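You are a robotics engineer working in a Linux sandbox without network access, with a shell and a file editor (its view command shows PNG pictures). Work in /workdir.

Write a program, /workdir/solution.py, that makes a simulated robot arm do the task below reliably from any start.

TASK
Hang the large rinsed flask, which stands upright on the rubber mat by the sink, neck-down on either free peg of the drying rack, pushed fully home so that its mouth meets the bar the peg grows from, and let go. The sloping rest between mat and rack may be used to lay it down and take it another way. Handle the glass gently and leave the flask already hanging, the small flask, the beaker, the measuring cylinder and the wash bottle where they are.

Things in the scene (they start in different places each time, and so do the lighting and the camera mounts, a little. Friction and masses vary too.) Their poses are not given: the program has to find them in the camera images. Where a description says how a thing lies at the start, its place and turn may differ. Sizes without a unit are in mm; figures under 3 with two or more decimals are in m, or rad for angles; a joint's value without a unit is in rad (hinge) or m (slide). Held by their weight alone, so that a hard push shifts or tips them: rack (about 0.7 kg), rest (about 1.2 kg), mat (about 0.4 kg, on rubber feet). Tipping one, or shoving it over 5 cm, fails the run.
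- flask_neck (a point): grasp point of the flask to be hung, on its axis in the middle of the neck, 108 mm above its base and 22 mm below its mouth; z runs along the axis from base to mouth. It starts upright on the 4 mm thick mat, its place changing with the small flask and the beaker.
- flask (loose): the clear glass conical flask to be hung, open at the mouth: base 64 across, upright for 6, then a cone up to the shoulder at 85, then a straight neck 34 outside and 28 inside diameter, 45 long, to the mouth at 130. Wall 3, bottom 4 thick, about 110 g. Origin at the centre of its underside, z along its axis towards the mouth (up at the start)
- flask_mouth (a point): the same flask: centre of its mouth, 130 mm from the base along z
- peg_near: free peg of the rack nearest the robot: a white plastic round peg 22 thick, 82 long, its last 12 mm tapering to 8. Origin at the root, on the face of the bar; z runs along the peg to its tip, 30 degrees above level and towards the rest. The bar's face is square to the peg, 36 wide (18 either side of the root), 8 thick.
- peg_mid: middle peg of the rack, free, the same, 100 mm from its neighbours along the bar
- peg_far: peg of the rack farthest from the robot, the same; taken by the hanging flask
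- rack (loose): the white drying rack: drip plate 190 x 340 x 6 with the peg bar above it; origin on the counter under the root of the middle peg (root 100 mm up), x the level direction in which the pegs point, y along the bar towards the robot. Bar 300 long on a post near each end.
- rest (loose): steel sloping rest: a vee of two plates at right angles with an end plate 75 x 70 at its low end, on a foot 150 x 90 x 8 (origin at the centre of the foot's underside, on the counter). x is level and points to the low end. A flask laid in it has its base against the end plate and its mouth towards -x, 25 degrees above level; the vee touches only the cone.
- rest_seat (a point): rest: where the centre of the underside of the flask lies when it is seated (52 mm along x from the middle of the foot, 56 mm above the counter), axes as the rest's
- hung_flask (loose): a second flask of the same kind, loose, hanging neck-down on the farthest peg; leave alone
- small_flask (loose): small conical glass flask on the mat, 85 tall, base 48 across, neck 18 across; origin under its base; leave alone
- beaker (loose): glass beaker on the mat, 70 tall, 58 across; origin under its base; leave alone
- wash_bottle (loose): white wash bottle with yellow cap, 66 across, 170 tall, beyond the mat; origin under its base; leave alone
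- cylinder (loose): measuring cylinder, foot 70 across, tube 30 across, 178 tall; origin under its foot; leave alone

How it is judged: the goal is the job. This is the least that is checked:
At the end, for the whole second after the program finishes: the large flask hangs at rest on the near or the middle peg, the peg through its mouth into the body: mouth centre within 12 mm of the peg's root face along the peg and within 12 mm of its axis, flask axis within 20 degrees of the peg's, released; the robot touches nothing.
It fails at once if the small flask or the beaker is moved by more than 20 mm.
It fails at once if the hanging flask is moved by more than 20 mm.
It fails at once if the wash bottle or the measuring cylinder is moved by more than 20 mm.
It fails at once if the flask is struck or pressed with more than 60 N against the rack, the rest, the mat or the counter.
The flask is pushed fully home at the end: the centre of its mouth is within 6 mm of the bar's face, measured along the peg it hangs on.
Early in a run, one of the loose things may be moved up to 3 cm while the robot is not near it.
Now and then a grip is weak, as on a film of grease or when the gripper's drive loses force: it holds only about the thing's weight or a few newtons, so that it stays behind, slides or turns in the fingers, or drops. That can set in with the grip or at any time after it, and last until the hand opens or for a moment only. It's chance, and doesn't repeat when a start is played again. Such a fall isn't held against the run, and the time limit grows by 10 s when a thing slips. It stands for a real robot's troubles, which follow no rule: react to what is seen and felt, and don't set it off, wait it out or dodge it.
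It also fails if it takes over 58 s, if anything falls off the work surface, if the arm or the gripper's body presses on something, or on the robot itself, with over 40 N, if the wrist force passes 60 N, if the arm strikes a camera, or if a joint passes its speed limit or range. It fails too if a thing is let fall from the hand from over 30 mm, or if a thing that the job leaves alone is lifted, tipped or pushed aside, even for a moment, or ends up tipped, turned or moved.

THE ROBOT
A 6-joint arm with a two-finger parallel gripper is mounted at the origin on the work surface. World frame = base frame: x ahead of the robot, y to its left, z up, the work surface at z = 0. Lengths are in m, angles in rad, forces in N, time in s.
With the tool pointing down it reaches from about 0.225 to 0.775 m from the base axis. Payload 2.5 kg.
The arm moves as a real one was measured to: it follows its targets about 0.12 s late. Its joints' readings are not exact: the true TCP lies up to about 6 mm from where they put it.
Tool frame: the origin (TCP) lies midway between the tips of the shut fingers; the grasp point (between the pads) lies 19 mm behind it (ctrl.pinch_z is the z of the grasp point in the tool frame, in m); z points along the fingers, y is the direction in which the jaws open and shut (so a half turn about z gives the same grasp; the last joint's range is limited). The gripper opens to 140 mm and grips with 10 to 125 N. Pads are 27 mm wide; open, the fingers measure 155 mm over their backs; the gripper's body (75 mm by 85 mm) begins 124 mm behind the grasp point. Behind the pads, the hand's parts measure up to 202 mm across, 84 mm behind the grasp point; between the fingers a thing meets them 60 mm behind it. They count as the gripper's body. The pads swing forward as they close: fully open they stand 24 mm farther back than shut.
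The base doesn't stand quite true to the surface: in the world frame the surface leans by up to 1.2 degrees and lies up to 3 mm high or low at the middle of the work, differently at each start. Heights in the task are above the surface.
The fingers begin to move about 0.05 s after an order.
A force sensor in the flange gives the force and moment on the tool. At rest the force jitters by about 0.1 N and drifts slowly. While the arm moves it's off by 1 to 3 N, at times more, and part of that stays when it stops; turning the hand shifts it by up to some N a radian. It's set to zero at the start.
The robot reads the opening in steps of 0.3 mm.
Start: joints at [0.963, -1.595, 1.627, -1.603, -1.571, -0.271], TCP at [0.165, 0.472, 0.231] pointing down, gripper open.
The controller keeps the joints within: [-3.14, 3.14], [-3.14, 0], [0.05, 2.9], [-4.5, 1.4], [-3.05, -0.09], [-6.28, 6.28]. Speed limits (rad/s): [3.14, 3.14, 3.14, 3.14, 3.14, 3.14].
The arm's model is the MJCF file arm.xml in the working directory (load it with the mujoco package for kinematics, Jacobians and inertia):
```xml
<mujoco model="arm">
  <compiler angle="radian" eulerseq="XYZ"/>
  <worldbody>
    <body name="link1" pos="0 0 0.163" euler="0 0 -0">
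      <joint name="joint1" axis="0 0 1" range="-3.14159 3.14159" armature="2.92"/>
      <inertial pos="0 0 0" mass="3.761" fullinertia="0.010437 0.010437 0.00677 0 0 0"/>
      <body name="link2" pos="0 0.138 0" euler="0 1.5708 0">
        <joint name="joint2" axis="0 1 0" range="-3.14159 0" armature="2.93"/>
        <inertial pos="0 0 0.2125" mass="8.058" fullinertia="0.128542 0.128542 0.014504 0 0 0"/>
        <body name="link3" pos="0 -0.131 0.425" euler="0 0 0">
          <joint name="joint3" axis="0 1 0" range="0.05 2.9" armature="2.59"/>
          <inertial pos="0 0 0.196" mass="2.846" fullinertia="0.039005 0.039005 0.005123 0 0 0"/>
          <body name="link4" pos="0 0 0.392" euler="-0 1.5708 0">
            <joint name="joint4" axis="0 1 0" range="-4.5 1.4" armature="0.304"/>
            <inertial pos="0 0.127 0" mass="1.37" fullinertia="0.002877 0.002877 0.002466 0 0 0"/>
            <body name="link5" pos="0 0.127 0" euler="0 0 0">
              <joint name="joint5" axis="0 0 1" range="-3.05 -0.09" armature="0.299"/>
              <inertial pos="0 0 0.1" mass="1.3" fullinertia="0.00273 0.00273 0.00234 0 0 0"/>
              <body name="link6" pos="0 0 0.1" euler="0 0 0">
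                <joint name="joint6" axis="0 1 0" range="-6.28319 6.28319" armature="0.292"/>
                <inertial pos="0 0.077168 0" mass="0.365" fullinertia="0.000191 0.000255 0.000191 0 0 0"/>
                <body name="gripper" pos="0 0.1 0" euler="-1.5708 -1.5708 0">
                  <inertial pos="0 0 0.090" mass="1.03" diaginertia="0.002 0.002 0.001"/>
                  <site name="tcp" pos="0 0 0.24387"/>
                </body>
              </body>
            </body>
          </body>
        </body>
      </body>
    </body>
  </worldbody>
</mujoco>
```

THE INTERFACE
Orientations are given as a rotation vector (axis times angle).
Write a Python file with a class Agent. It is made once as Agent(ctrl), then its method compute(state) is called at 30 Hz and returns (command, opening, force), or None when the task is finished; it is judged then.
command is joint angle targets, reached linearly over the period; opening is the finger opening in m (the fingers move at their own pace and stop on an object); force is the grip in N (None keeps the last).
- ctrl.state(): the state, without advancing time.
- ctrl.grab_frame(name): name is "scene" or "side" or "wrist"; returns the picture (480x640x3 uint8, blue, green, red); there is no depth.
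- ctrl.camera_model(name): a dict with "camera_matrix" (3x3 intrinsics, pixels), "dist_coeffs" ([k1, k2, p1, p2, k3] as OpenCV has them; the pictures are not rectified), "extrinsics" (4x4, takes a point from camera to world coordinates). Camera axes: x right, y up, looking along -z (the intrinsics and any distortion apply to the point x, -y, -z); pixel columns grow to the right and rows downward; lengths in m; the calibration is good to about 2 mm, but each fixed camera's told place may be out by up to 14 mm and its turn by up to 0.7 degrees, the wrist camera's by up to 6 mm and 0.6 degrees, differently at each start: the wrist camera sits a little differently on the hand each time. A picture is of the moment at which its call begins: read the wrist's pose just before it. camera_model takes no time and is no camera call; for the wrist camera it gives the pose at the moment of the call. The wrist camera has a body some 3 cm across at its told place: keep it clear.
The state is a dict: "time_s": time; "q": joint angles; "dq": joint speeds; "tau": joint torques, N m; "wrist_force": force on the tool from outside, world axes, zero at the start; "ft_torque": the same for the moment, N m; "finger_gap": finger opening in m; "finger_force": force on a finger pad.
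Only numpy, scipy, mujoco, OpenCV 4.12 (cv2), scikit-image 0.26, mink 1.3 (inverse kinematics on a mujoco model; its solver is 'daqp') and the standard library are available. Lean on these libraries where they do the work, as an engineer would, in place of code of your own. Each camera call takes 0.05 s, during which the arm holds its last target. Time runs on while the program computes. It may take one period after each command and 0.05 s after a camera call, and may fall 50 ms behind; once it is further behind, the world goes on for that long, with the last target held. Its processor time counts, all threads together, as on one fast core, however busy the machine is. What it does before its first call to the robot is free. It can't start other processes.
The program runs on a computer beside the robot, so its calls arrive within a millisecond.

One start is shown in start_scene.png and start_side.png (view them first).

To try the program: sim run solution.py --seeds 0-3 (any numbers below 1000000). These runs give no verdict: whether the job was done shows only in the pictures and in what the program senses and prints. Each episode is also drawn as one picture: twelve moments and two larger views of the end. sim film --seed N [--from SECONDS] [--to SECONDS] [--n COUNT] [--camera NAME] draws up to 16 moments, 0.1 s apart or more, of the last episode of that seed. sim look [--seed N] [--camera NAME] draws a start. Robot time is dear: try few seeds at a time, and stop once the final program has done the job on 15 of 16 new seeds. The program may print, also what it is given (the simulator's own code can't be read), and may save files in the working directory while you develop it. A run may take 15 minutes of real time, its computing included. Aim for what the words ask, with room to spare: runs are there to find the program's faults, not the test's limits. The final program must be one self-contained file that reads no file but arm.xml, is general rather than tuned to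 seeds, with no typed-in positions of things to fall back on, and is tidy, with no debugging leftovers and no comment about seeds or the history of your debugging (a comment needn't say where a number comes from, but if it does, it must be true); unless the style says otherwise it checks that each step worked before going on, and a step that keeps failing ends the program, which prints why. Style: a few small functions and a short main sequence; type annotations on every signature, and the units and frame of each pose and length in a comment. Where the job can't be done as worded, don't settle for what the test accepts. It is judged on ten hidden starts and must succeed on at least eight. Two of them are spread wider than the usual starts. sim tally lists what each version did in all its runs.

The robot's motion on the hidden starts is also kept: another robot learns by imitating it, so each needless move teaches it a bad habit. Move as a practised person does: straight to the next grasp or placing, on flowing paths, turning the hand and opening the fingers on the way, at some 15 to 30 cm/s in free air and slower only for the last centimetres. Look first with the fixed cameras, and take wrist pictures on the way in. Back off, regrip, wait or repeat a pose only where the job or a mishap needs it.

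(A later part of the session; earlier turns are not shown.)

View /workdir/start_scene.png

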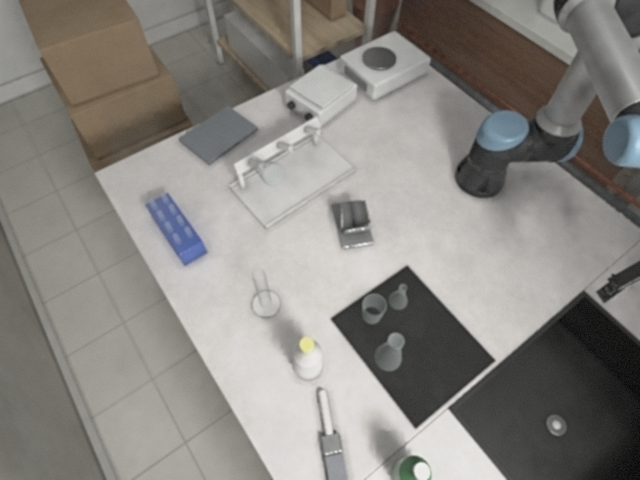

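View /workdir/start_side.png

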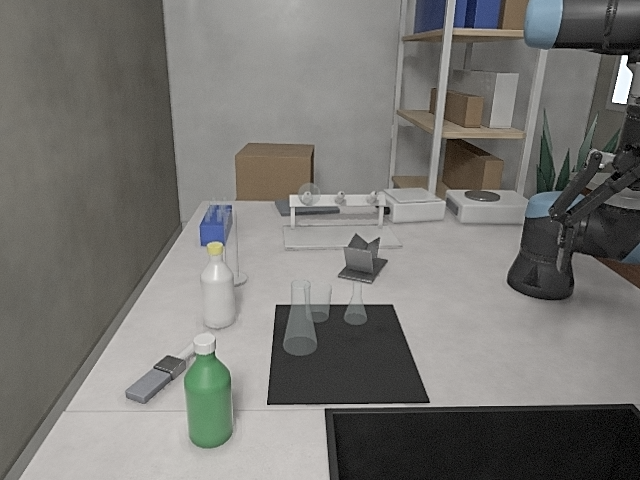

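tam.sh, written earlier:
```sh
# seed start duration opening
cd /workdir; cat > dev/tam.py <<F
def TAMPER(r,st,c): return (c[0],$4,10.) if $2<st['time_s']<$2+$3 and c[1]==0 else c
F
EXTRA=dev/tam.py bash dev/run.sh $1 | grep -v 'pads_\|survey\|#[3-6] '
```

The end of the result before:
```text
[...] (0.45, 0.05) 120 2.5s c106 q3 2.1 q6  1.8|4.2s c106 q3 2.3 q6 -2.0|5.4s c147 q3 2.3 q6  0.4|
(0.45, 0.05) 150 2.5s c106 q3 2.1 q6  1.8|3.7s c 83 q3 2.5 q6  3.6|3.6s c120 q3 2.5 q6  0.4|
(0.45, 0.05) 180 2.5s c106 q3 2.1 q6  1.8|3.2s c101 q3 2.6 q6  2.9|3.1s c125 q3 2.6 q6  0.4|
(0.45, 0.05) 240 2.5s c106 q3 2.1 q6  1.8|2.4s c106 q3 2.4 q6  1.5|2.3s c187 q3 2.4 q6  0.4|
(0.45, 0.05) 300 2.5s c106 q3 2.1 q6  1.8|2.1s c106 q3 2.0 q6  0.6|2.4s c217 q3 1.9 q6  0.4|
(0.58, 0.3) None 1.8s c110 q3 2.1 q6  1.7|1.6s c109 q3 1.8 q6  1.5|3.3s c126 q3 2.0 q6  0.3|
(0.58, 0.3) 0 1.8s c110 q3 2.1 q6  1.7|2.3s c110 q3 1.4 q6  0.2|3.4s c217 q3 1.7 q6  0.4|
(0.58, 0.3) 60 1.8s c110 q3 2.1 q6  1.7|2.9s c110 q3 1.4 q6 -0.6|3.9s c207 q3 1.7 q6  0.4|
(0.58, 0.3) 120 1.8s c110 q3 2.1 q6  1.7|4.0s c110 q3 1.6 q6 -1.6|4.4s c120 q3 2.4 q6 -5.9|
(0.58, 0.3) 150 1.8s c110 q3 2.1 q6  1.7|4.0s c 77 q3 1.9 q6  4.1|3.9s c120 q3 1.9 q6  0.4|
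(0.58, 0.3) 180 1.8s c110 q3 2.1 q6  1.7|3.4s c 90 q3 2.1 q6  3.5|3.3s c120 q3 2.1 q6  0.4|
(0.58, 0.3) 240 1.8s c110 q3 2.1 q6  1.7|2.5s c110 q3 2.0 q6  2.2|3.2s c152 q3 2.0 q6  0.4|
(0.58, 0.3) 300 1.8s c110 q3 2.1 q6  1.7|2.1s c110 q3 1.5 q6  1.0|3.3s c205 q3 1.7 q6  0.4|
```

```bash
cd /workdir; PYTHONPATH=dev python - <<'E'
from ed import *
rep("np.clip(self.q[5], -1, 2)","np.clip(self.q[5], 0, 2)")
rep("for attitudes, step in ((standing, 0.005), (lying, 0.008)):","for attitudes, step, tilt in ((standing, 0.005, 0.005), (lying, 0.008, 0.03)):")
rep("[0.004] * 3 + [0.03] * 3)[0])","[0.004] * 3 + [tilt] * 3)[0])")
save()
E
bash dev/tam.sh 14 6.2 .3 0.035; bash dev/tam.sh 15 7.4 .3 0.0345;  bash dev/tam.sh 16 6.2 .12 0.0342; bash dev/tam.sh 17 9.5 .5 0.0345
```

```text
seed 14: ran (47.71 s, 10.07 s of it while the program computed)
  peaks (forces smoothed over 0.04 s; joint_speed as a share of its limit): {'wrist_N': 35.58, 'joint_speed': 0.54}
    At 6.6 s: the flask slipped out of the fingers.
    FALLEN none 7
    FALLEN none 8
    FALLEN #9 0.51 [828.8  31.9  34.4] x[  4.8  -4.  -57. ] z[-42.8  37.6  -6.2]
    19.43 #10 flask 0.17 [831.6  33.   30. ] x[  5.1  -4.3 -56.9] z[-42.7  37.6  -6.7]
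    At 19.8 s: the hand bumped into something.
    FALLEN none 11
    FALLEN none 12
    FALLEN #13 0.54 [850.1  35.8  36. ] x[  5.3  -4.5 -56.9] z[-42.6  37.6  -6.9]
    33.92 #14 flask 0.17 [845.3  40.3  39.6] x[  5.3  -4.4 -56.9] z[-43.2  37.   -6.9]
    34.31 #15 flask 0.21 [848.6  49.1  40.7] x[  5.   -4.2 -56.9] z[-42.5  37.8  -6.5]
    At 34.3 s: the wrist camera does not find the flask.
    FALLEN none 16
    FALLEN none 17
    FALLEN none 18
    Stopped: the flask is nowhere to be seen.
seed 14 drawn, picture: /workdir/pics/film_37_14.png
seed 15: ran (30.29 s, 1.09 s of it while the program computed)
  peaks (forces smoothed over 0.04 s; joint_speed as a share of its limit): {'wrist_N': 6.22, 'joint_speed': 0.56}
    6.99 #7 pegs_ 0.26 [ 442.6 -362.7   -6.6] x[ 2.8 57.2 -0. ] z[-0.   0.  57.3]
    7.37 #8 pegs_ 0.56 [ 443.3 -361.    -7.1] x[ 3.3 57.2 -0.1] z[ 0.1  0.1 57.3]
    7.81 #9 HOLD [-57.4   0.   93.9] x[48.1 -0.  31.2] z[ 31.2  -0.  -48.1] 57 False
    At 7.8 s: the flask has shifted in the fingers.
    8.16 #10 HOLD [-59.    0.   96.4] x[48.1 -0.  31.2] z[ 31.2  -0.  -48.1] 57 False
    FALLEN #12 0.90 [536.2 225.1  10. ] x[57.1  4.6  0.1] z[-0.1 -0.5 57.3]
    19.12 #13 flask 0.72 [537.6 224.7  16.6] x[57.1  4.6  0.4] z[-0.3 -0.9 57.3]
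    19.37 #14 flask 0.67 [538.2 224.1  11.4] x[57.1  4.6  0.4] z[-0.3 -0.9 57.3]
    19.68 #15 flask 0.65 [538.1 224.2   9.5] x[57.1  4.6 -0.1] z[ 0.2 -1.5 57.3]
    23.40 #16 pegs_ 0.38 [ 442.  -361.7   -7.6] x[ 4.2 57.1 -0.1] z[ 0.1  0.1 57.3]
    23.79 #17 pegs_ 0.72 [ 442.9 -360.6   -7.1] x[ 3.2 57.2  0.1] z[ 0.3 -0.1 57.3]
    24.19 #18 pegs_ 0.70 [ 443.3 -359.4   -7. ] x[ 2.8 57.2  0.5] z[ 0.3 -0.5 57.3]
    PUSH 2.7s [-0.  -0.   2.4]
    GAP 4.5 0.55 -23.5
    The flask hangs on the near peg, its mouth about 5 mm from the bar.
seed 15 drawn, picture: /workdir/pics/film_38_15.png
seed 16: ran (13.68 s, 0.42 s of it while the program computed)
  peaks (forces smoothed over 0.04 s; joint_speed as a share of its limit): {'wrist_N': 3.3, 'joint_speed': 0.58}
    6.78 #7 pegs_ 0.43 [ 442.3 -313.4    6.6] x[-7.8 56.8  0. ] z[-0.1 -0.  57.3]
    7.11 #8 pegs_ 0.88 [ 441.9 -312.9    6.7] x[-7.5 56.8  0.4] z[-0.1 -0.4 57.3]
    7.51 #9 pegs_ 0.82 [ 442.2 -312.3    6.6] x[-7.4 56.8  0.6] z[-0.3 -0.7 57.3]
    PUSH 2.9s [-0.  -0.   1.2]
    GAP 2.5 0.44 -23.6
    The flask hangs on the near peg, its mouth about 3 mm from the bar.
seed 16 drawn, picture: /workdir/pics/film_39_16.png
seed 17: ran (37.87 s, 1.2 s of it while the program computed)
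  peaks (forces smoothed over 0.04 s; joint_speed as a share of its limit): {'wrist_N': 5.95, 'joint_speed': 0.57}
    7.03 #7 pegs_ 0.34 [ 463.1 -395.5   -1.2] x[ 4.3 57.1  0. ] z[ 0.1 -0.1 57.3]
    7.41 #8 pegs_ 0.91 [ 463.3 -394.6   -2.4] x[ 5.8 57.   0.4] z[-0.5 -0.4 57.3]
    7.81 #9 pegs_ 0.86 [ 463.9 -394.1   -2.4] x[ 6.2 57.   0.8] z[-1.  -0.7 57.3]
    PUSH 7.0s [-3.8  1.6 44.6]
    At 15.1 s: the flask does not slide home.
    16.39 #10 HOLD [-80.8  -0.   50.1] x[28.6 -0.  49.6] z[ 49.6  -0.  -28.6] 30 False
    FALLEN #12 0.79 [505.9 179.7  10.8] x[57.1 -4.6  0.1] z[-0.1 -0.4 57.3]
    26.43 #13 flask 0.76 [504.3 183.1  16.2] x[57.1 -4.6  0.2] z[-0.3 -0.6 57.3]
    26.65 #14 flask 0.75 [504.9 183.   15. ] x[57.1 -4.6  0.1] z[-0.1 -1.  57.3]
    26.97 #15 flask 0.63 [506.  182.5  13.2] x[57.1 -4.6 -0.3] z[ 0.2 -1.4 57.3]
    30.68 #16 pegs_ 0.44 [ 463.2 -397.    -2.4] x[ 4.7 57.1  0.8] z[-1.1 -0.7 57.3]
    31.07 #17 pegs_ 0.89 [ 463.5 -397.4   -2.4] x[ 5.3 57.1  0.9] z[-1.6 -0.7 57.3]
    31.48 #18 pegs_ 0.87 [ 463.8 -397.7   -2.2] x[ 5.5 57.   0.9] z[-1.9 -0.7 57.3]
    PUSH 3.0s [-0.  -0.  -0.1]
    GAP 3.0 0.47 -23.8
    The flask hangs on the near peg, its mouth about 3 mm from the bar.
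seed 17 drawn, picture: /workdir/pics/film_40_17.png
```

```bash
cd /workdir; cp data/r14.pkl data/rf14.pkl; cat > dev/t15.py <<'E'
from v2 import *
L=load(sys.argv[1]);I=[];J=[]
for i,c,g in L['fallen'][:3]:
    v=VV(L,i);v.gradient=g;I.append(v.im);J.append(enh(v).im);print(c)
sheet(I+[0*I[0]]*(3-len(I))+J,3,'pics/a.png')
E
python dev/t15.py 14
```

View /workdir/pics/a.png

```text
[ 0.4149 -0.0233  0.2239]
[ 0.4111 -0.1379  0.0001]
[0.5257 0.1547 0.0047]
```

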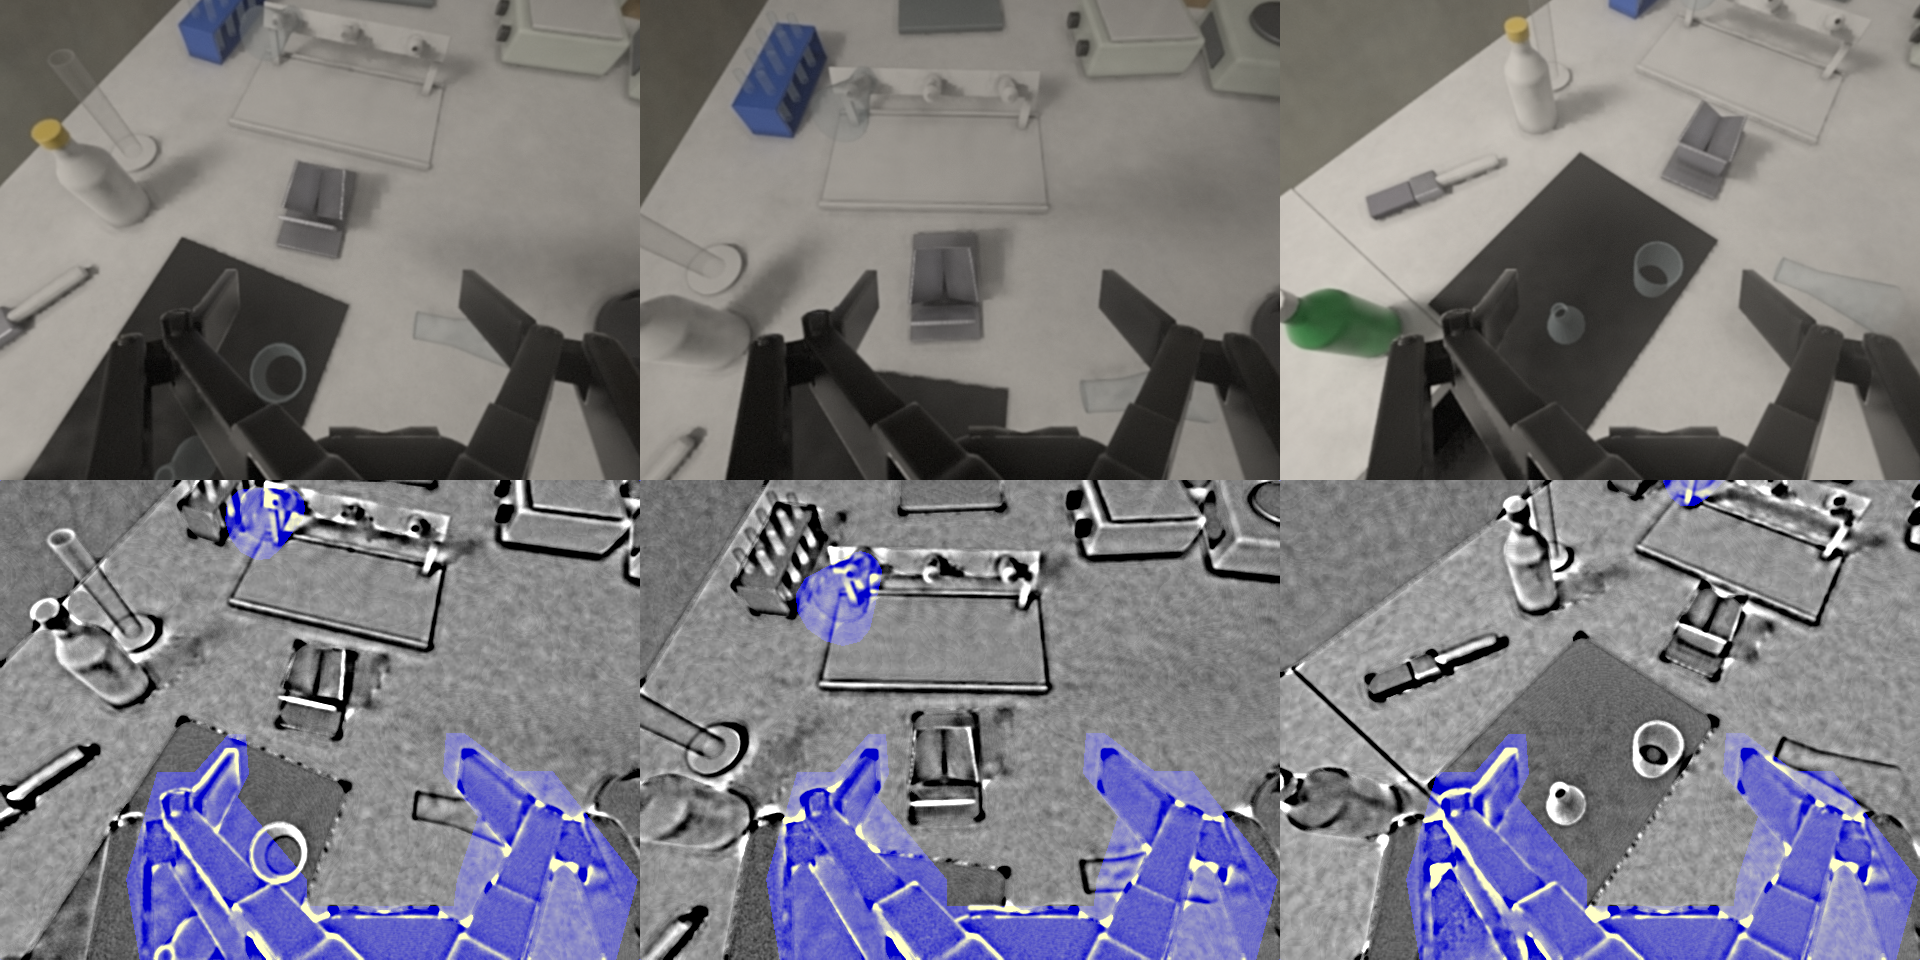

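```bash
cd /workdir; PYTHONPATH=dev python - <<'E'
from ed import *
rep("pose((-0.05, 0, -0.22))","pose((-0.13, 0, -0.30))")
rep("        scores, found = match([view], rough","        poses = poses[norm(poses[:, :2, 3], axis=1) < 0.72]  # within the arm's reach\n        scores, found = match([view], rough")
rep("scores.max() > 0.5:","scores.max() > 0.54:")
rep("len(readings) * DT < 7","len(readings) * DT < 5.5")
rep("HOME = 0.0055  # largest gap accepted from the last picture, which reads about 1 mm high\nSAG = np.radians(7)  # tilt of a hanging flask, from the play between neck and peg","HOME = 0.005  # largest gap accepted once the flask has been let go\nPLAY = 0.0055  # of the neck on a peg, as measured by touch")
fn('hanging','''
def hanging(rack: Pose, gap: float) -> Pose:
    """The same flask once let go: it sags until the part of the neck that is on the peg jams."""
    engaged = np.clip(0.070 - gap, 0.020, 0.045)
    pivot = (FLASK_LENGTH - engaged / 2) * Z
    return on_peg(rack, gap) @ pose(pivot, -PLAY / engaged * Y) @ pose(-pivot)
''')
rep('''                yield from robot.step(on_peg(rack, gap) @ pose(give) @ inv(held))
                return
''','''                yield from robot.step(on_peg(rack, gap) @ pose(give) @ inv(held))
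                scene.rack = rack @ pose(np.clip(gap, -0.002, 0.003) * peg_on_rack(1)[:3, 2])  # as felt
                return
''')
rep('''    views = []
    for left in (0.05''','''    views, guess = [], scene.rack
    for left in (0.045''')
rep("pegs_outline, scene.rack, reach, 0.04,","pegs_outline, guess, reach, 0.04,")
rep('''        if score > 0.3:
            views.append(view)
            scene.rack = rack
        path.goal = on_peg(scene.rack, ENTRY) @ inv(scene.held)
''','''        if score > 0.25:  # enough to steer by, while the pegs are only partly in the picture
            scene.rack, path.goal = rack, on_peg(rack, ENTRY) @ inv(scene.held)
        if score > 0.45:
            views, guess = [*views, view], rack
''')
save()
E
sed -i 's/(-.05,0,-.22)/(-.13,0,-.30)/' dev/t14.py; python dev/t14.py | grep 'None\|120 \|FAIL'; bash dev/tam.sh 14 6.2 .3 0.035; bash dev/tam.sh 18 6.6 .3 0.035;  bash dev/tam.sh 19 7.6 .4 0.036
```

```text
(0.33, -0.15) None 2.3s c 89 q3 1.9 q6  2.0|2.0s c 78 q3 2.6 q6  1.6|3.6s c116 q3 2.6 q6  0.3|
(0.33, -0.15) 120 2.3s c 89 q3 1.9 q6  2.0|3.7s c 78 q3 2.7 q6  3.6|4.4s c120 q3 2.7 q6  0.4|
(0.45, 0.05) None 2.8s c 88 q3 2.1 q6  2.0|2.0s c 88 q3 2.4 q6  1.4|3.3s c132 q3 2.4 q6  0.3|
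(0.45, 0.05) 120 2.8s c 88 q3 2.1 q6  2.0|4.1s c 88 q3 2.3 q6 -2.0|5.5s c147 q3 2.3 q6  0.4|
(0.45, 0.05) 150 2.8s c 88 q3 2.1 q6  2.0|3.6s c 79 q3 2.5 q6  3.6|3.6s c120 q3 2.5 q6  0.4|
(0.58, 0.3) None 2.1s c 95 q3 2.1 q6  1.9|2.0s c 95 q3 1.8 q6  1.5|3.3s c126 q3 2.0 q6  0.3|
(0.58, 0.3) 120 2.1s c 95 q3 2.1 q6  1.9|3.8s c 95 q3 1.6 q6 -1.6|5.1s c166 q3 1.7 q6  0.4|
(0.58, 0.3) 150 2.1s c 95 q3 2.1 q6  1.9|3.8s c 76 q3 1.9 q6  4.1|3.9s c120 q3 1.9 q6  0.4|
(0.58, 0.3) 180 2.1s c 95 q3 2.1 q6  1.9|3.3s c 86 q3 2.1 q6  3.5|3.3s c120 q3 2.1 q6  0.4|
seed 14: ran (38.71 s, 1.59 s of it while the program computed)
  peaks (forces smoothed over 0.04 s; joint_speed as a share of its limit): {'wrist_N': 13.78, 'joint_speed': 0.7}
    At 6.6 s: the flask slipped out of the fingers.
    FALLEN #7 0.61 [108.4  25.8  37.1] x[ -3.4   4.5 -57. ] z[ 35.5 -44.6  -5.6]
    11.91 #8 flask 0.47 [105.4  19.8  32. ] x[ -4.6   5.9 -56.8] z[ 34.8 -44.9  -7.5]
    12.16 #9 flask 0.53 [103.5  21.1  29.3] x[ -4.8   6.2 -56.8] z[ 34.8 -44.9  -7.8]
    12.47 #10 flask 0.52 [103.1  21.   28.9] x[ -4.7   6.1 -56.8] z[ 34.9 -44.8  -7.7]
    15.53 #11 HOLD [-32.3  -0.  117.5] x[54.  -0.  19.1] z[ 19.1  -0.  -54. ] 71 False
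    At 15.5 s: the flask has shifted in the fingers.
    15.88 #12 HOLD [-32.3  -0.  117.5] x[54.  -0.  19.1] z[ 19.1  -0.  -54. ] 71 False
    FALLEN #14 0.76 [523.8 157.7   8.5] x[57.3 -2.3  0.2] z[-0.2 -0.2 57.3]
    27.27 #15 flask 0.75 [524.2 156.5   7.1] x[57.3 -2.3  0.2] z[-0.3 -0.3 57.3]
    27.52 #16 flask 0.71 [524.3 156.5   6.8] x[57.3 -2.3  0.2] z[-0.2 -0.3 57.3]
    27.83 #17 flask 0.66 [524.4 156.4   6.3] x[57.3 -2.3  0.1] z[-0.2 -0.4 57.3]
    31.55 #18 pegs_ 0.41 [ 524.4 -294.7    2.9] x[-4.8 57.1  0.1] z[-0.1 -0.1 57.3]
    31.88 #19 pegs_ 0.82 [ 526.6 -291.7    3.2] x[-6.9 56.9  0. ] z[-0.1 -0.1 57.3]
    32.33 #20 pegs_ 0.81 [ 527.  -291.9    3.6] x[-7.  56.9 -0.1] z[-0.2  0.1 57.3]
    PUSH 3.2s [ 0. -0.  0.]
    GAP 0.0 0.41 -22.9
    The flask hangs on the near peg, its mouth about 0 mm from the bar.
seed 14 drawn, picture: /workdir/pics/film_41_14.png
seed 18: ran (17.57 s, 2.67 s of it while the program computed)
  peaks (forces smoothed over 0.04 s; joint_speed as a share of its limit): {'wrist_N': 2.33, 'joint_speed': 0.65}
    6.92 #7 HOLD [96.2 -0.  70.1] x[ 34.9  -0.  -45.5] z[-45.5  -0.  -34.9] 143 False
    At 6.9 s: the flask has shifted in the fingers.
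    7.42 #9 pegs_ 0.68 [ 417.7 -330.2    0.1] x[ 6.8 56.9  0. ] z[-0.2 -0.  57.3]
    At 7.6 s: the flask slipped out of the fingers.
    FALLEN none 10
    FALLEN none 11
    FALLEN none 12
    Stopped: the flask is nowhere to be seen.
seed 18 drawn, picture: /workdir/pics/film_42_18.png
seed 19: ran (19.21 s, 2.64 s of it while the program computed)
  peaks (forces smoothed over 0.04 s; joint_speed as a share of its limit): {'wrist_N': 2.93, 'joint_speed': 0.55}
    6.73 #7 pegs_ 0.37 [ 529.3 -270.7    8.7] x[ 8.5 56.7  0. ] z[-0.3  0.  57.3]
    7.08 #8 pegs_ 0.78 [ 528.6 -285.5   -0.1] x[ 6.8 56.9  0.1] z[-0.  -0.1 57.3]
    7.53 #9 pegs_ 0.80 [ 528.9 -285.8   -0.1] x[ 7.2 56.8  0. ] z[-0.4  0.  57.3]
    PUSH 0.4s [ 0. -0. 84.]
    At 8.1 s: the flask slipped out of the fingers.
    GAP None -0.12 -30.0
    FALLEN none 11
    FALLEN none 12
    FALLEN none 13
    Stopped: the flask is nowhere to be seen.
seed 19 drawn, picture: /workdir/pics/film_43_19.png
```

```bash
cd /workdir; cp data/r14.pkl data/rg14.pkl; cp data/r18.pkl data/rf18.pkl; cp data/r19.pkl data/rf19.pkl; python dev/t15.py 18; cp pics/a.png pics/b.png; python dev/t15.py 19; python -c "
import cv2,numpy as np,sys
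sys.path.insert(0,'dev')
from v import *
L=load(14);I=[draw(VV(L,*f[1][-1]),[(flask_outline,f[3])],1,(640,480),(320,240)) for f in L['fits'] if f[1][-1][0] in (7,10,12)]
cv2.imwrite('pics/a.png',np.vstack([cv2.imread('pics/b.png'),cv2.imread('pics/a.png'),np.hstack(I)]))"
```

View /workdir/pics/a.png

```text
[ 0.3452 -0.1142  0.2074]
[ 0.3361 -0.1695 -0.    ]
[0.5515 0.1509 0.0091]
[ 0.4465 -0.1299  0.1826]
[ 0.4486 -0.1244 -0.0008]
[0.4748 0.2203 0.0078]
```

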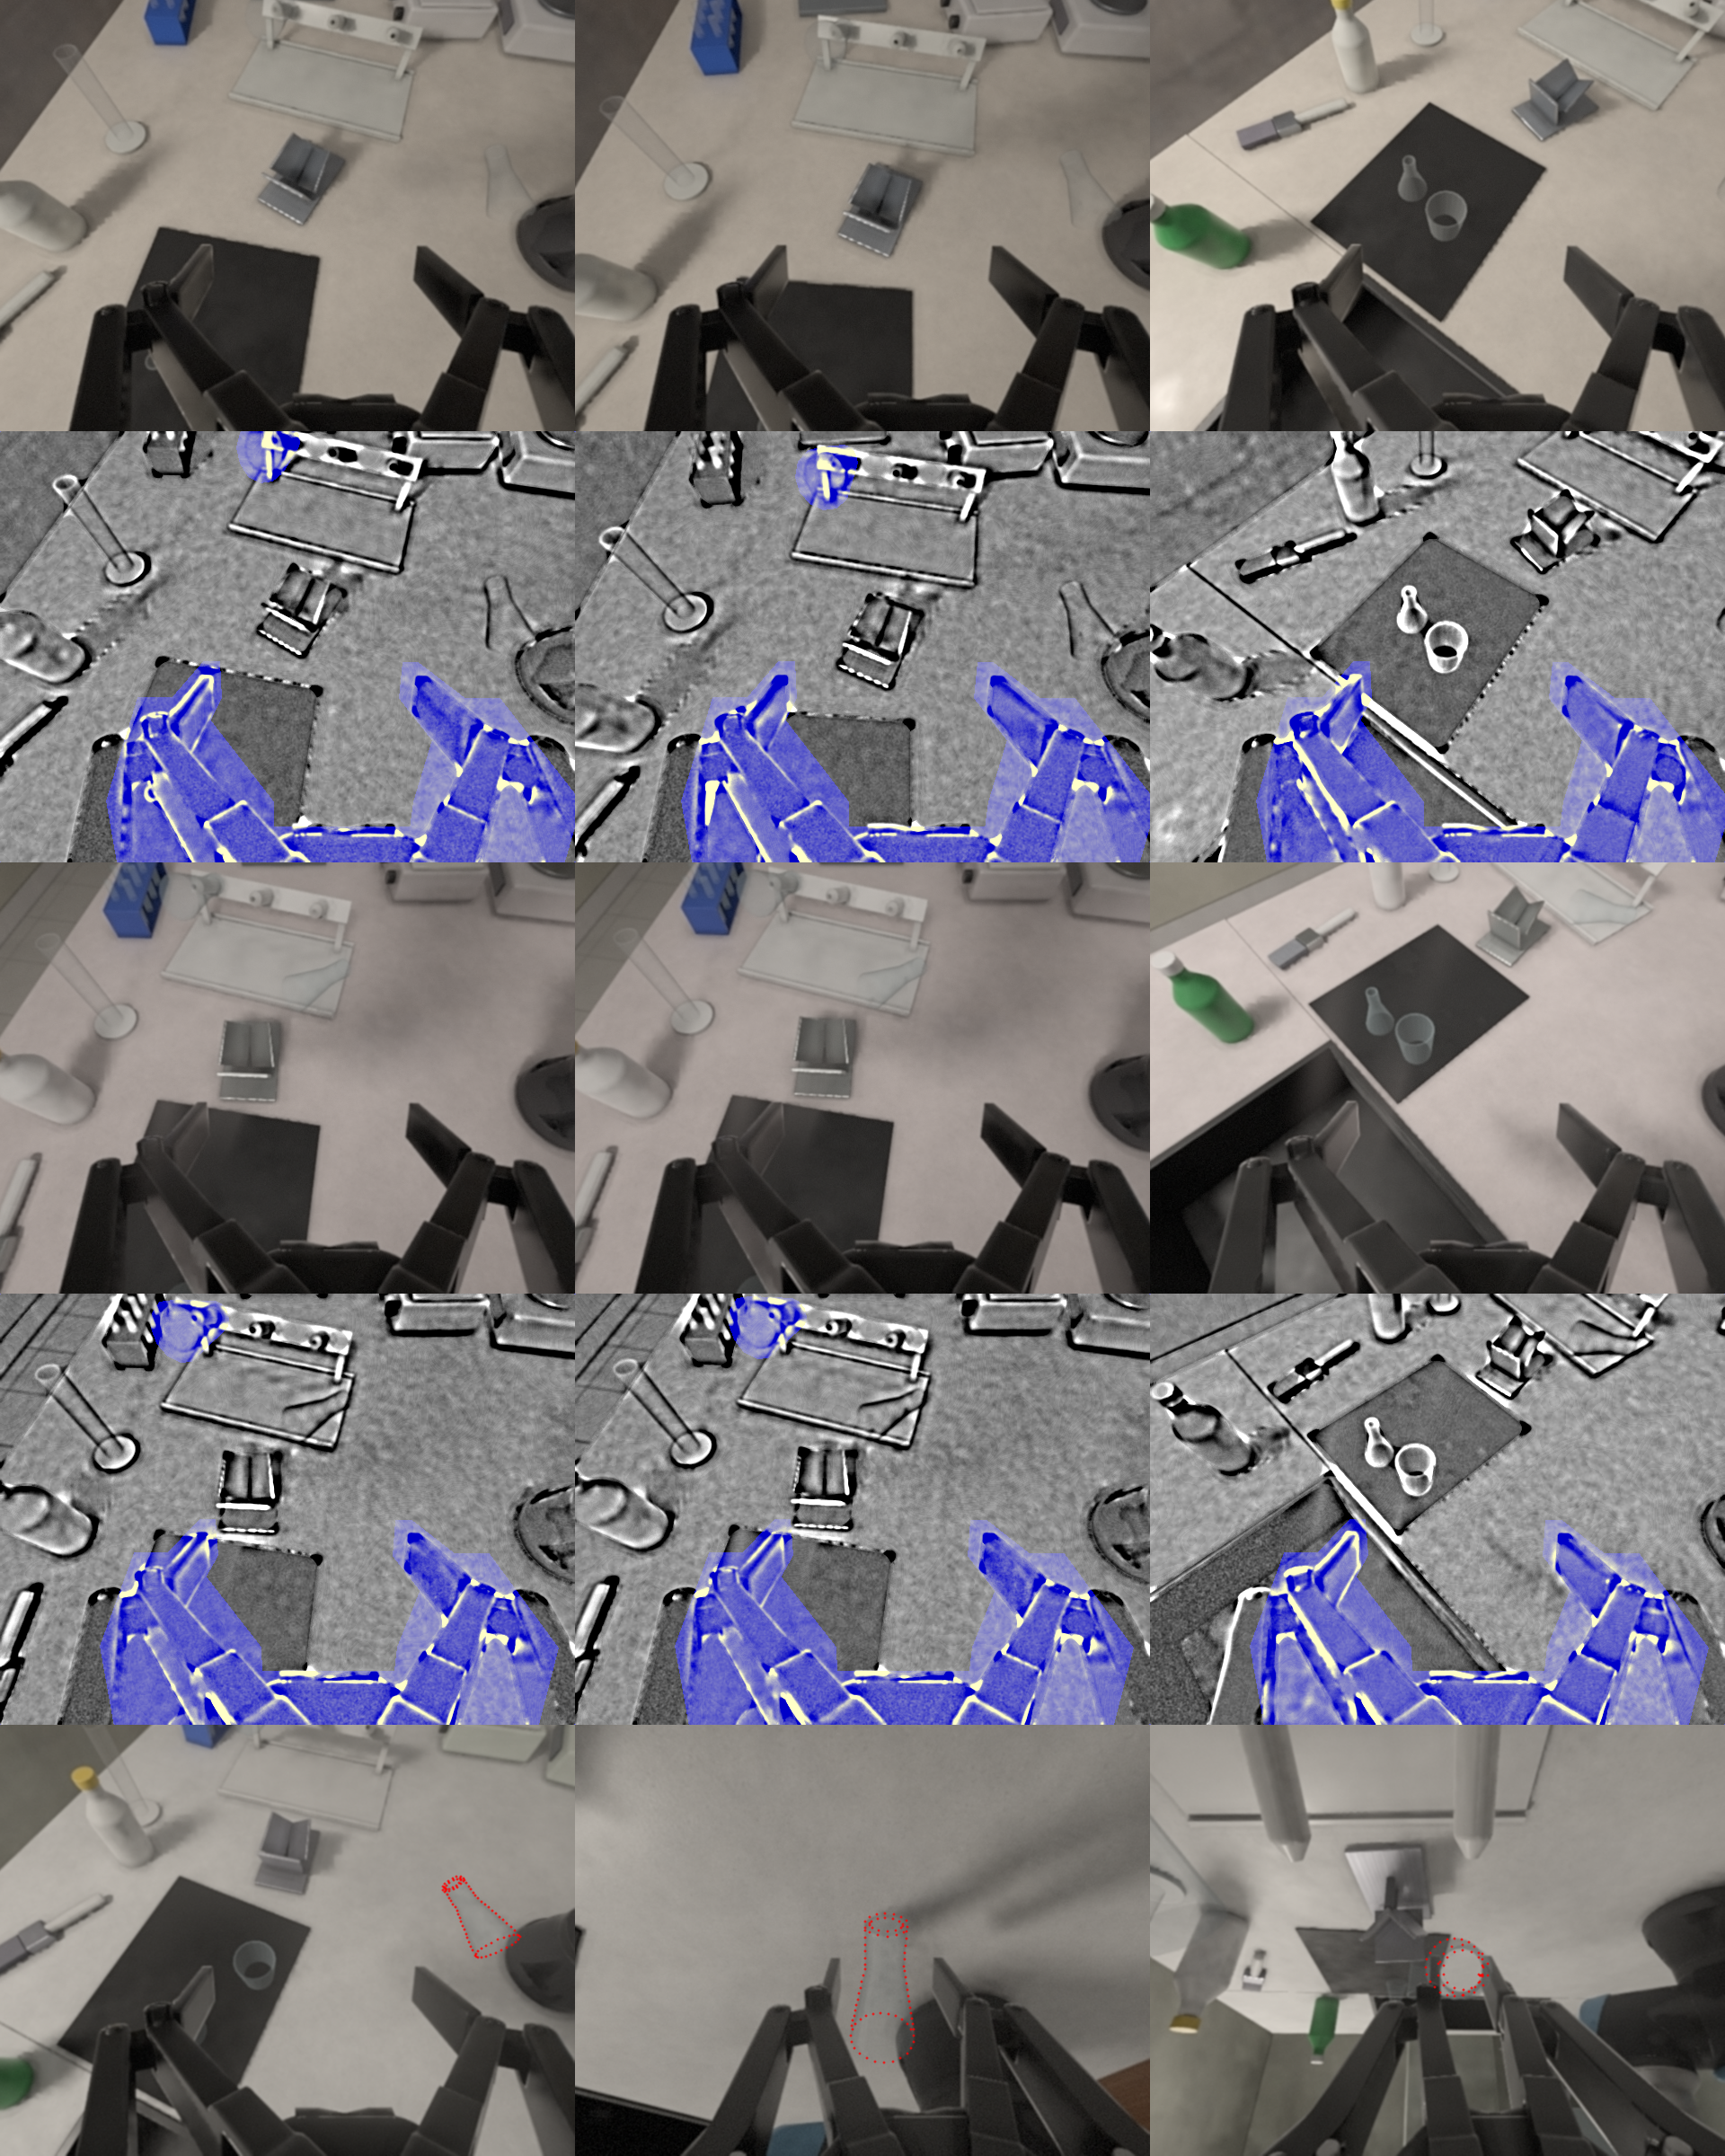

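```bash
cd /workdir; cat > dev/t16.py <<'E'
from v2 import *
import os
def cands(view,centre):
    out=[]
    standing = pose(MAT_HEIGHT * Z)
    lying = swivel(pose(), Z, np.radians(np.arange(0, 360, 10))) @ pose((-0.06, 0, 0.036), np.radians(97) * Y)
    for attitudes, step,tilt in ((standing, 0.005,.005), (lying, 0.008,.03)):
        poses = spread(attitudes, centre[0] + span(0.28, step), centre[1] + span(0.28, step));poses = poses[norm(poses[:, :2, 3], axis=1) < 0.72]
        scores= match([view], rough_outline, poses, 1.8)
        for k in range(16):
            guess = poses[scores.argmax()]
            out.append((k,scores.max(),track([view], flask_outline, guess, (0.006, 0.006, 0), 0.08, [0.004] * 3 + [tilt] * 3)[0]))
            scores[(norm((poses - guess)[:, :3, 3], axis=1) < 0.025) & (poses[:, :3, 2] @ guess[:3, 2] > 0.9)] = -1
    return out
def part(k):
    def o(e): p,d=flanks(e,FLASK_PROFILE,(12,12));return p[:,12*k:12*k+12],d[:,12*k:12*k+12]
    return o
for s in ('f14','g14','f18','f19','15','d12','d13','d15'):
    L=load(s)
    if 'fallen' in L:
        J=[]
        for i,c,g in L['fallen'][:3]: v=VV(L,i);v.gradient=g;J.append((v,c))
    else: r,v=masked(L,-2);J=[(look_past_rack(r,Scene(L['rack'],None,None)),L['centre'])]
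    for v,c in J:
        v.gradient=v.gradient*2;R=[]
        for k,s0,f in cands(v,c):
            P=np.array([match([v],part(j),f[None])[0] for j in range(4)]);R.append((match([v],rough_outline,f[None])[0],P.min(),P.mean(),k,s0,f))
        R.sort(key=lambda r:-r[0]-r[1]);print(s)
        for r in R[:3]: print('   rough %.2f min %.2f mean %.2f rank %d (%.2f)'%r[:5],r[5][:3,3],r[5][:3,2].round(1))
E
python dev/t16.py; python dev/fz.py g14 12.6 15.6 3
```

```text
f14
   rough 0.50 min 0.58 mean 0.77 rank 0 (0.43) [0.7129 0.0574 0.0361] [-0.4 -0.9 -0.1]
   rough 0.45 min 0.52 mean 0.74 rank 2 (0.40) [0.6886 0.0649 0.0368] [-0.2 -1.  -0.1]
   rough 0.40 min 0.54 mean 0.82 rank 12 (0.33) [0.371  0.0715 0.0383] [ 1.   0.1 -0.1]
f14
   rough 0.45 min 0.55 mean 0.66 rank 12 (0.34) [ 0.5293 -0.3533  0.0379] [ 0.9 -0.4 -0.2]
   rough 0.43 min 0.56 mean 0.70 rank 0 (0.43) [0.7029 0.0597 0.0354] [-0.3 -0.9 -0.1]
   rough 0.46 min 0.53 mean 0.80 rank 1 (0.42) [ 0.534  -0.0856  0.0359] [-0.9 -0.4 -0.1]
f14
   rough 0.51 min 0.61 mean 0.79 rank 8 (0.36) [0.7133 0.0632 0.035 ] [-0.5 -0.9 -0.1]
   rough 0.44 min 0.51 mean 0.73 rank 2 (0.40) [0.6923 0.0768 0.0361] [-0.2 -1.  -0.1]
   rough 0.51 min 0.43 mean 0.74 rank 0 (0.45) [0.7174 0.0751 0.037 ] [-0.4 -0.9 -0.1]
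g14
   rough 0.66 min 0.77 mean 0.88 rank 0 (0.50) [0.1076 0.0251 0.0362] [ 0.6 -0.8 -0.1]
   rough 0.45 min 0.56 mean 0.78 rank 2 (0.42) [0.7131 0.1053 0.0352] [-0.2 -1.  -0.1]
   rough 0.48 min 0.49 mean 0.72 rank 3 (0.41) [0.7117 0.0672 0.0375] [-0.4 -0.9 -0.1]
g14
   rough 0.79 min 0.54 mean 0.77 rank 13 (0.23) [0.5256 0.155  0.0052] [-0. -0.  1.]
   rough 0.77 min 0.55 mean 0.78 rank 1 (0.32) [0.5239 0.1575 0.0074] [-0.  0.  1.]
   rough 0.77 min 0.55 mean 0.77 rank 0 (0.65) [0.5249 0.1561 0.0067] [-0. -0.  1.]
f18
   rough 0.59 min 0.64 mean 0.77 rank 0 (0.43) [ 0.1053 -0.0275  0.0357] [ 0.  -1.  -0.1]
   rough 0.53 min 0.45 mean 0.72 rank 2 (0.41) [ 0.2767 -0.3285  0.0374] [ 0.9 -0.4 -0.1]
   rough 0.50 min 0.45 mean 0.77 rank 1 (0.43) [ 0.3373 -0.1004  0.0388] [ 0.9 -0.3 -0.1]
f18
   rough 0.55 min 0.64 mean 0.79 rank 6 (0.37) [ 0.1053 -0.0268  0.0351] [ 0.  -1.  -0.1]
   rough 0.54 min 0.36 mean 0.67 rank 7 (0.36) [ 0.2769 -0.3235  0.0369] [ 0.9 -0.5 -0.1]
   rough 0.42 min 0.47 mean 0.70 rank 0 (0.33) [ 0.4156 -0.016   0.0007] [ 0. -0.  1.]
f18
   rough 0.40 min 0.50 mean 0.77 rank 3 (0.37) [0.5232 0.0732 0.034 ] [-1.   0.1 -0.1]
   rough 0.40 min 0.41 mean 0.61 rank 4 (0.35) [0.5859 0.3765 0.0371] [ 0.6  0.8 -0.1]
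   rough 0.33 min 0.42 mean 0.64 rank 14 (0.32) [ 0.6776 -0.0038  0.0357] [ 0.6  0.8 -0.1]
f19
   rough 0.48 min 0.71 mean 0.80 rank 0 (0.45) [ 0.4562 -0.1245  0.0379] [-0.6 -0.8 -0.1]
   rough 0.44 min 0.57 mean 0.74 rank 1 (0.42) [ 0.583  -0.0895  0.0367] [-1.  -0.1 -0.1]
   rough 0.44 min 0.50 mean 0.81 rank 2 (0.41) [ 0.6022 -0.0797  0.0361] [-1.  -0.2 -0.1]
f19
   rough 0.44 min 0.64 mean 0.73 rank 5 (0.38) [ 0.5827 -0.0901  0.0373] [-1.  -0.1 -0.1]
   rough 0.52 min 0.50 mean 0.79 rank 0 (0.45) [ 0.457  -0.1238  0.0392] [-0.6 -0.8 -0.1]
   rough 0.44 min 0.37 mean 0.66 rank 6 (0.37) [ 0.5183 -0.2875  0.035 ] [-1.  -0.1 -0.1]
f19
   rough 0.43 min 0.37 mean 0.70 rank 0 (0.42) [0.4048 0.0782 0.037 ] [ 1.  -0.1 -0.1]
   rough 0.47 min 0.21 mean 0.48 rank 0 (0.41) [0.4417 0.3755 0.0026] [-0. -0.  1.]
   rough 0.42 min 0.25 mean 0.53 rank 12 (0.32) [0.4635 0.3691 0.035 ] [ 0.9 -0.5 -0.1]
15
   rough 0.92 min 0.95 mean 0.97 rank 0 (0.77) [0.5362 0.2251 0.0099] [-0. -0.  1.]
   rough 0.62 min 0.82 mean 0.91 rank 10 (0.24) [0.5438 0.2153 0.0031] [-0. -0.  1.]
   rough 0.53 min 0.79 mean 0.87 rank 1 (0.35) [0.5281 0.2305 0.0037] [0. 0. 1.]
d12
   rough 0.39 min 0.38 mean 0.60 rank 2 (0.34) [ 0.5997 -0.0444  0.0037] [-0. -0.  1.]
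   rough 0.40 min 0.23 mean 0.58 rank 2 (0.32) [0.3845 0.1022 0.0381] [ 1.  -0.  -0.1]
   rough 0.39 min 0.24 mean 0.54 rank 5 (0.31) [0.7239 0.0584 0.037 ] [-0.8 -0.6 -0.1]
d13
   rough 0.68 min 0.89 mean 0.97 rank 0 (0.51) [0.4957 0.1428 0.0411] [ 0.5  0.8 -0.1]
   rough 0.39 min 0.34 mean 0.46 rank 8 (0.31) [0.5601 0.2639 0.0425] [-0.5 -0.9 -0.1]
   rough 0.34 min 0.32 mean 0.65 rank 13 (0.30) [0.6042 0.0642 0.038 ] [-1.   0.1 -0.1]
d15
   rough 0.46 min 0.17 mean 0.64 rank 2 (0.35) [0.5101 0.4305 0.0357] [ 0.1  1.  -0.1]
   rough 0.37 min 0.21 mean 0.54 rank 5 (0.33) [0.7067 0.1337 0.0339] [-0.7 -0.7 -0.1]
   rough 0.39 min 0.18 mean 0.45 rank 0 (0.38) [0.6994 0.1399 0.0366] [ 0.9 -0.3 -0.1]
12.66 [165.2 -58.3  27.5] [0. 0. 0. 0. 0.] 0.07 0.07 0.0
12.76 [164.1 -57.3  20.3] [-0.2 -1.3  0.4 -0.1 -0. ] 0.07 0.07 0.0
12.86 [163.4 -56.4  14.3] [-0.1 -1.5  0.6 -0.  -0. ] 0.07 0.07 0.0
12.96 [162.8 -55.7   9.5] [-0.3 -0.3  0.4 -0.  -0. ] 0.07 0.07 0.0
13.06 [162.4 -55.2   5.9] [-0.4 -0.3  1.2  0.   0. ] 0.057 0.07 0.0
13.16 [162.2 -54.9   4. ] [-0.3 -0.6  0.6 -0.   0. ] 0.042 0.0551 0.0
13.26 [162.1 -54.9   3.6] [-0.5 -0.5  0.4 -0.  -0. ] 0.036 0.0408 0.0
13.36 [162.1 -54.9   3.5] [-0.5 -0.4  0.2 -0.  -0.1] 0.03 0.0347 0.5
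13.46 [162.2 -55.    3.6] [-3.6 -0.6 -6.4 -4.8 -0.6] 0.0 0.0321 43.8
13.56 [162.2 -55.    3.6] [-3.7 -0.4 -6.3 -4.7 -0.5] 0.0 0.0321 43.8
13.66 [162.2 -54.9   3.8] [-1.6 -0.5 -2.  -1.8 -0.2] 0.0 0.0321 43.9
13.76 [162.  -54.7   6.5] [ 0.5  0.1  2.9  1.4 -0. ] 0.0 0.0321 44.1
13.86 [162.  -54.7  15.2] [1.4 0.4 2.7 1.5 0. ] 0.0 0.0321 44.1
13.96 [162.1 -54.8  30.8] [ 1.3 -1.   2.8  1.4 -0. ] 0.0 0.0321 44.1
14.06 [162.4 -55.1  53.2] [ 0.3 -1.7  3.3  1.3  0. ] 0.0 0.0321 44.1
14.16 [163.3 -56.3  79.9] [ 9.7  0.7  5.  15.4  1.4] 0.0 0.0321 44.7
14.26 [163.9 -56.  107.6] [ 4.5 -0.4  6.5 10.6  2. ] 0.0 0.0321 46.5
14.36 [165.7 -55.9 135.6] [3.9 0.6 6.1 9.3 1.5] 0.0 0.0321 47.8
14.46 [170.1 -56.2 163.3] [ 4.4  2.2  4.8 11.2  2.1] 0.0 0.0321 50.2
14.56 [180.4 -57.6 189.1] [ 6.9  2.9  2.8 13.9  3.1] 0.0 0.0321 51.4
14.66 [199.2 -59.6 207.8] [-0.2  1.1  1.1  0.9  0.7] 0.0 0.0321 51.1
14.76 [224.4 -63.2 217.1] [0.1 0.7 0.9 1.7 0.4] 0.0 0.0321 51.1
14.86 [251.6 -67.4 220.2] [ 0.2 -0.4  1.2  2.4  0.3] 0.0 0.0321 51.1
14.96 [279.2 -72.1 219.8] [-0.3  1.2  1.3  2.9  0.2] 0.0 0.0321 51.1
15.06 [306.6 -77.3 217.1] [ 1.   0.5 -0.2  3.3  0.2] 0.0 0.0321 51.1
15.16 [333.7 -83.5 212.7] [0.4 0.5 0.7 3.6 0.1] 0.0 0.0321 51.1
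15.26 [360.  -91.2 206.8] [-0.8  0.1  1.7  3.8 -0.1] 0.0 0.0321 51.1
15.36 [ 383.6 -102.1  198.9] [ 0.1 -0.7  2.2  4.1 -0.9] 0.0 0.0321 51.1
15.46 [ 399.3 -116.3  189.4] [ 0.6 -1.   1.5  4.7 -0.8] 0.0 0.0321 51.1
```

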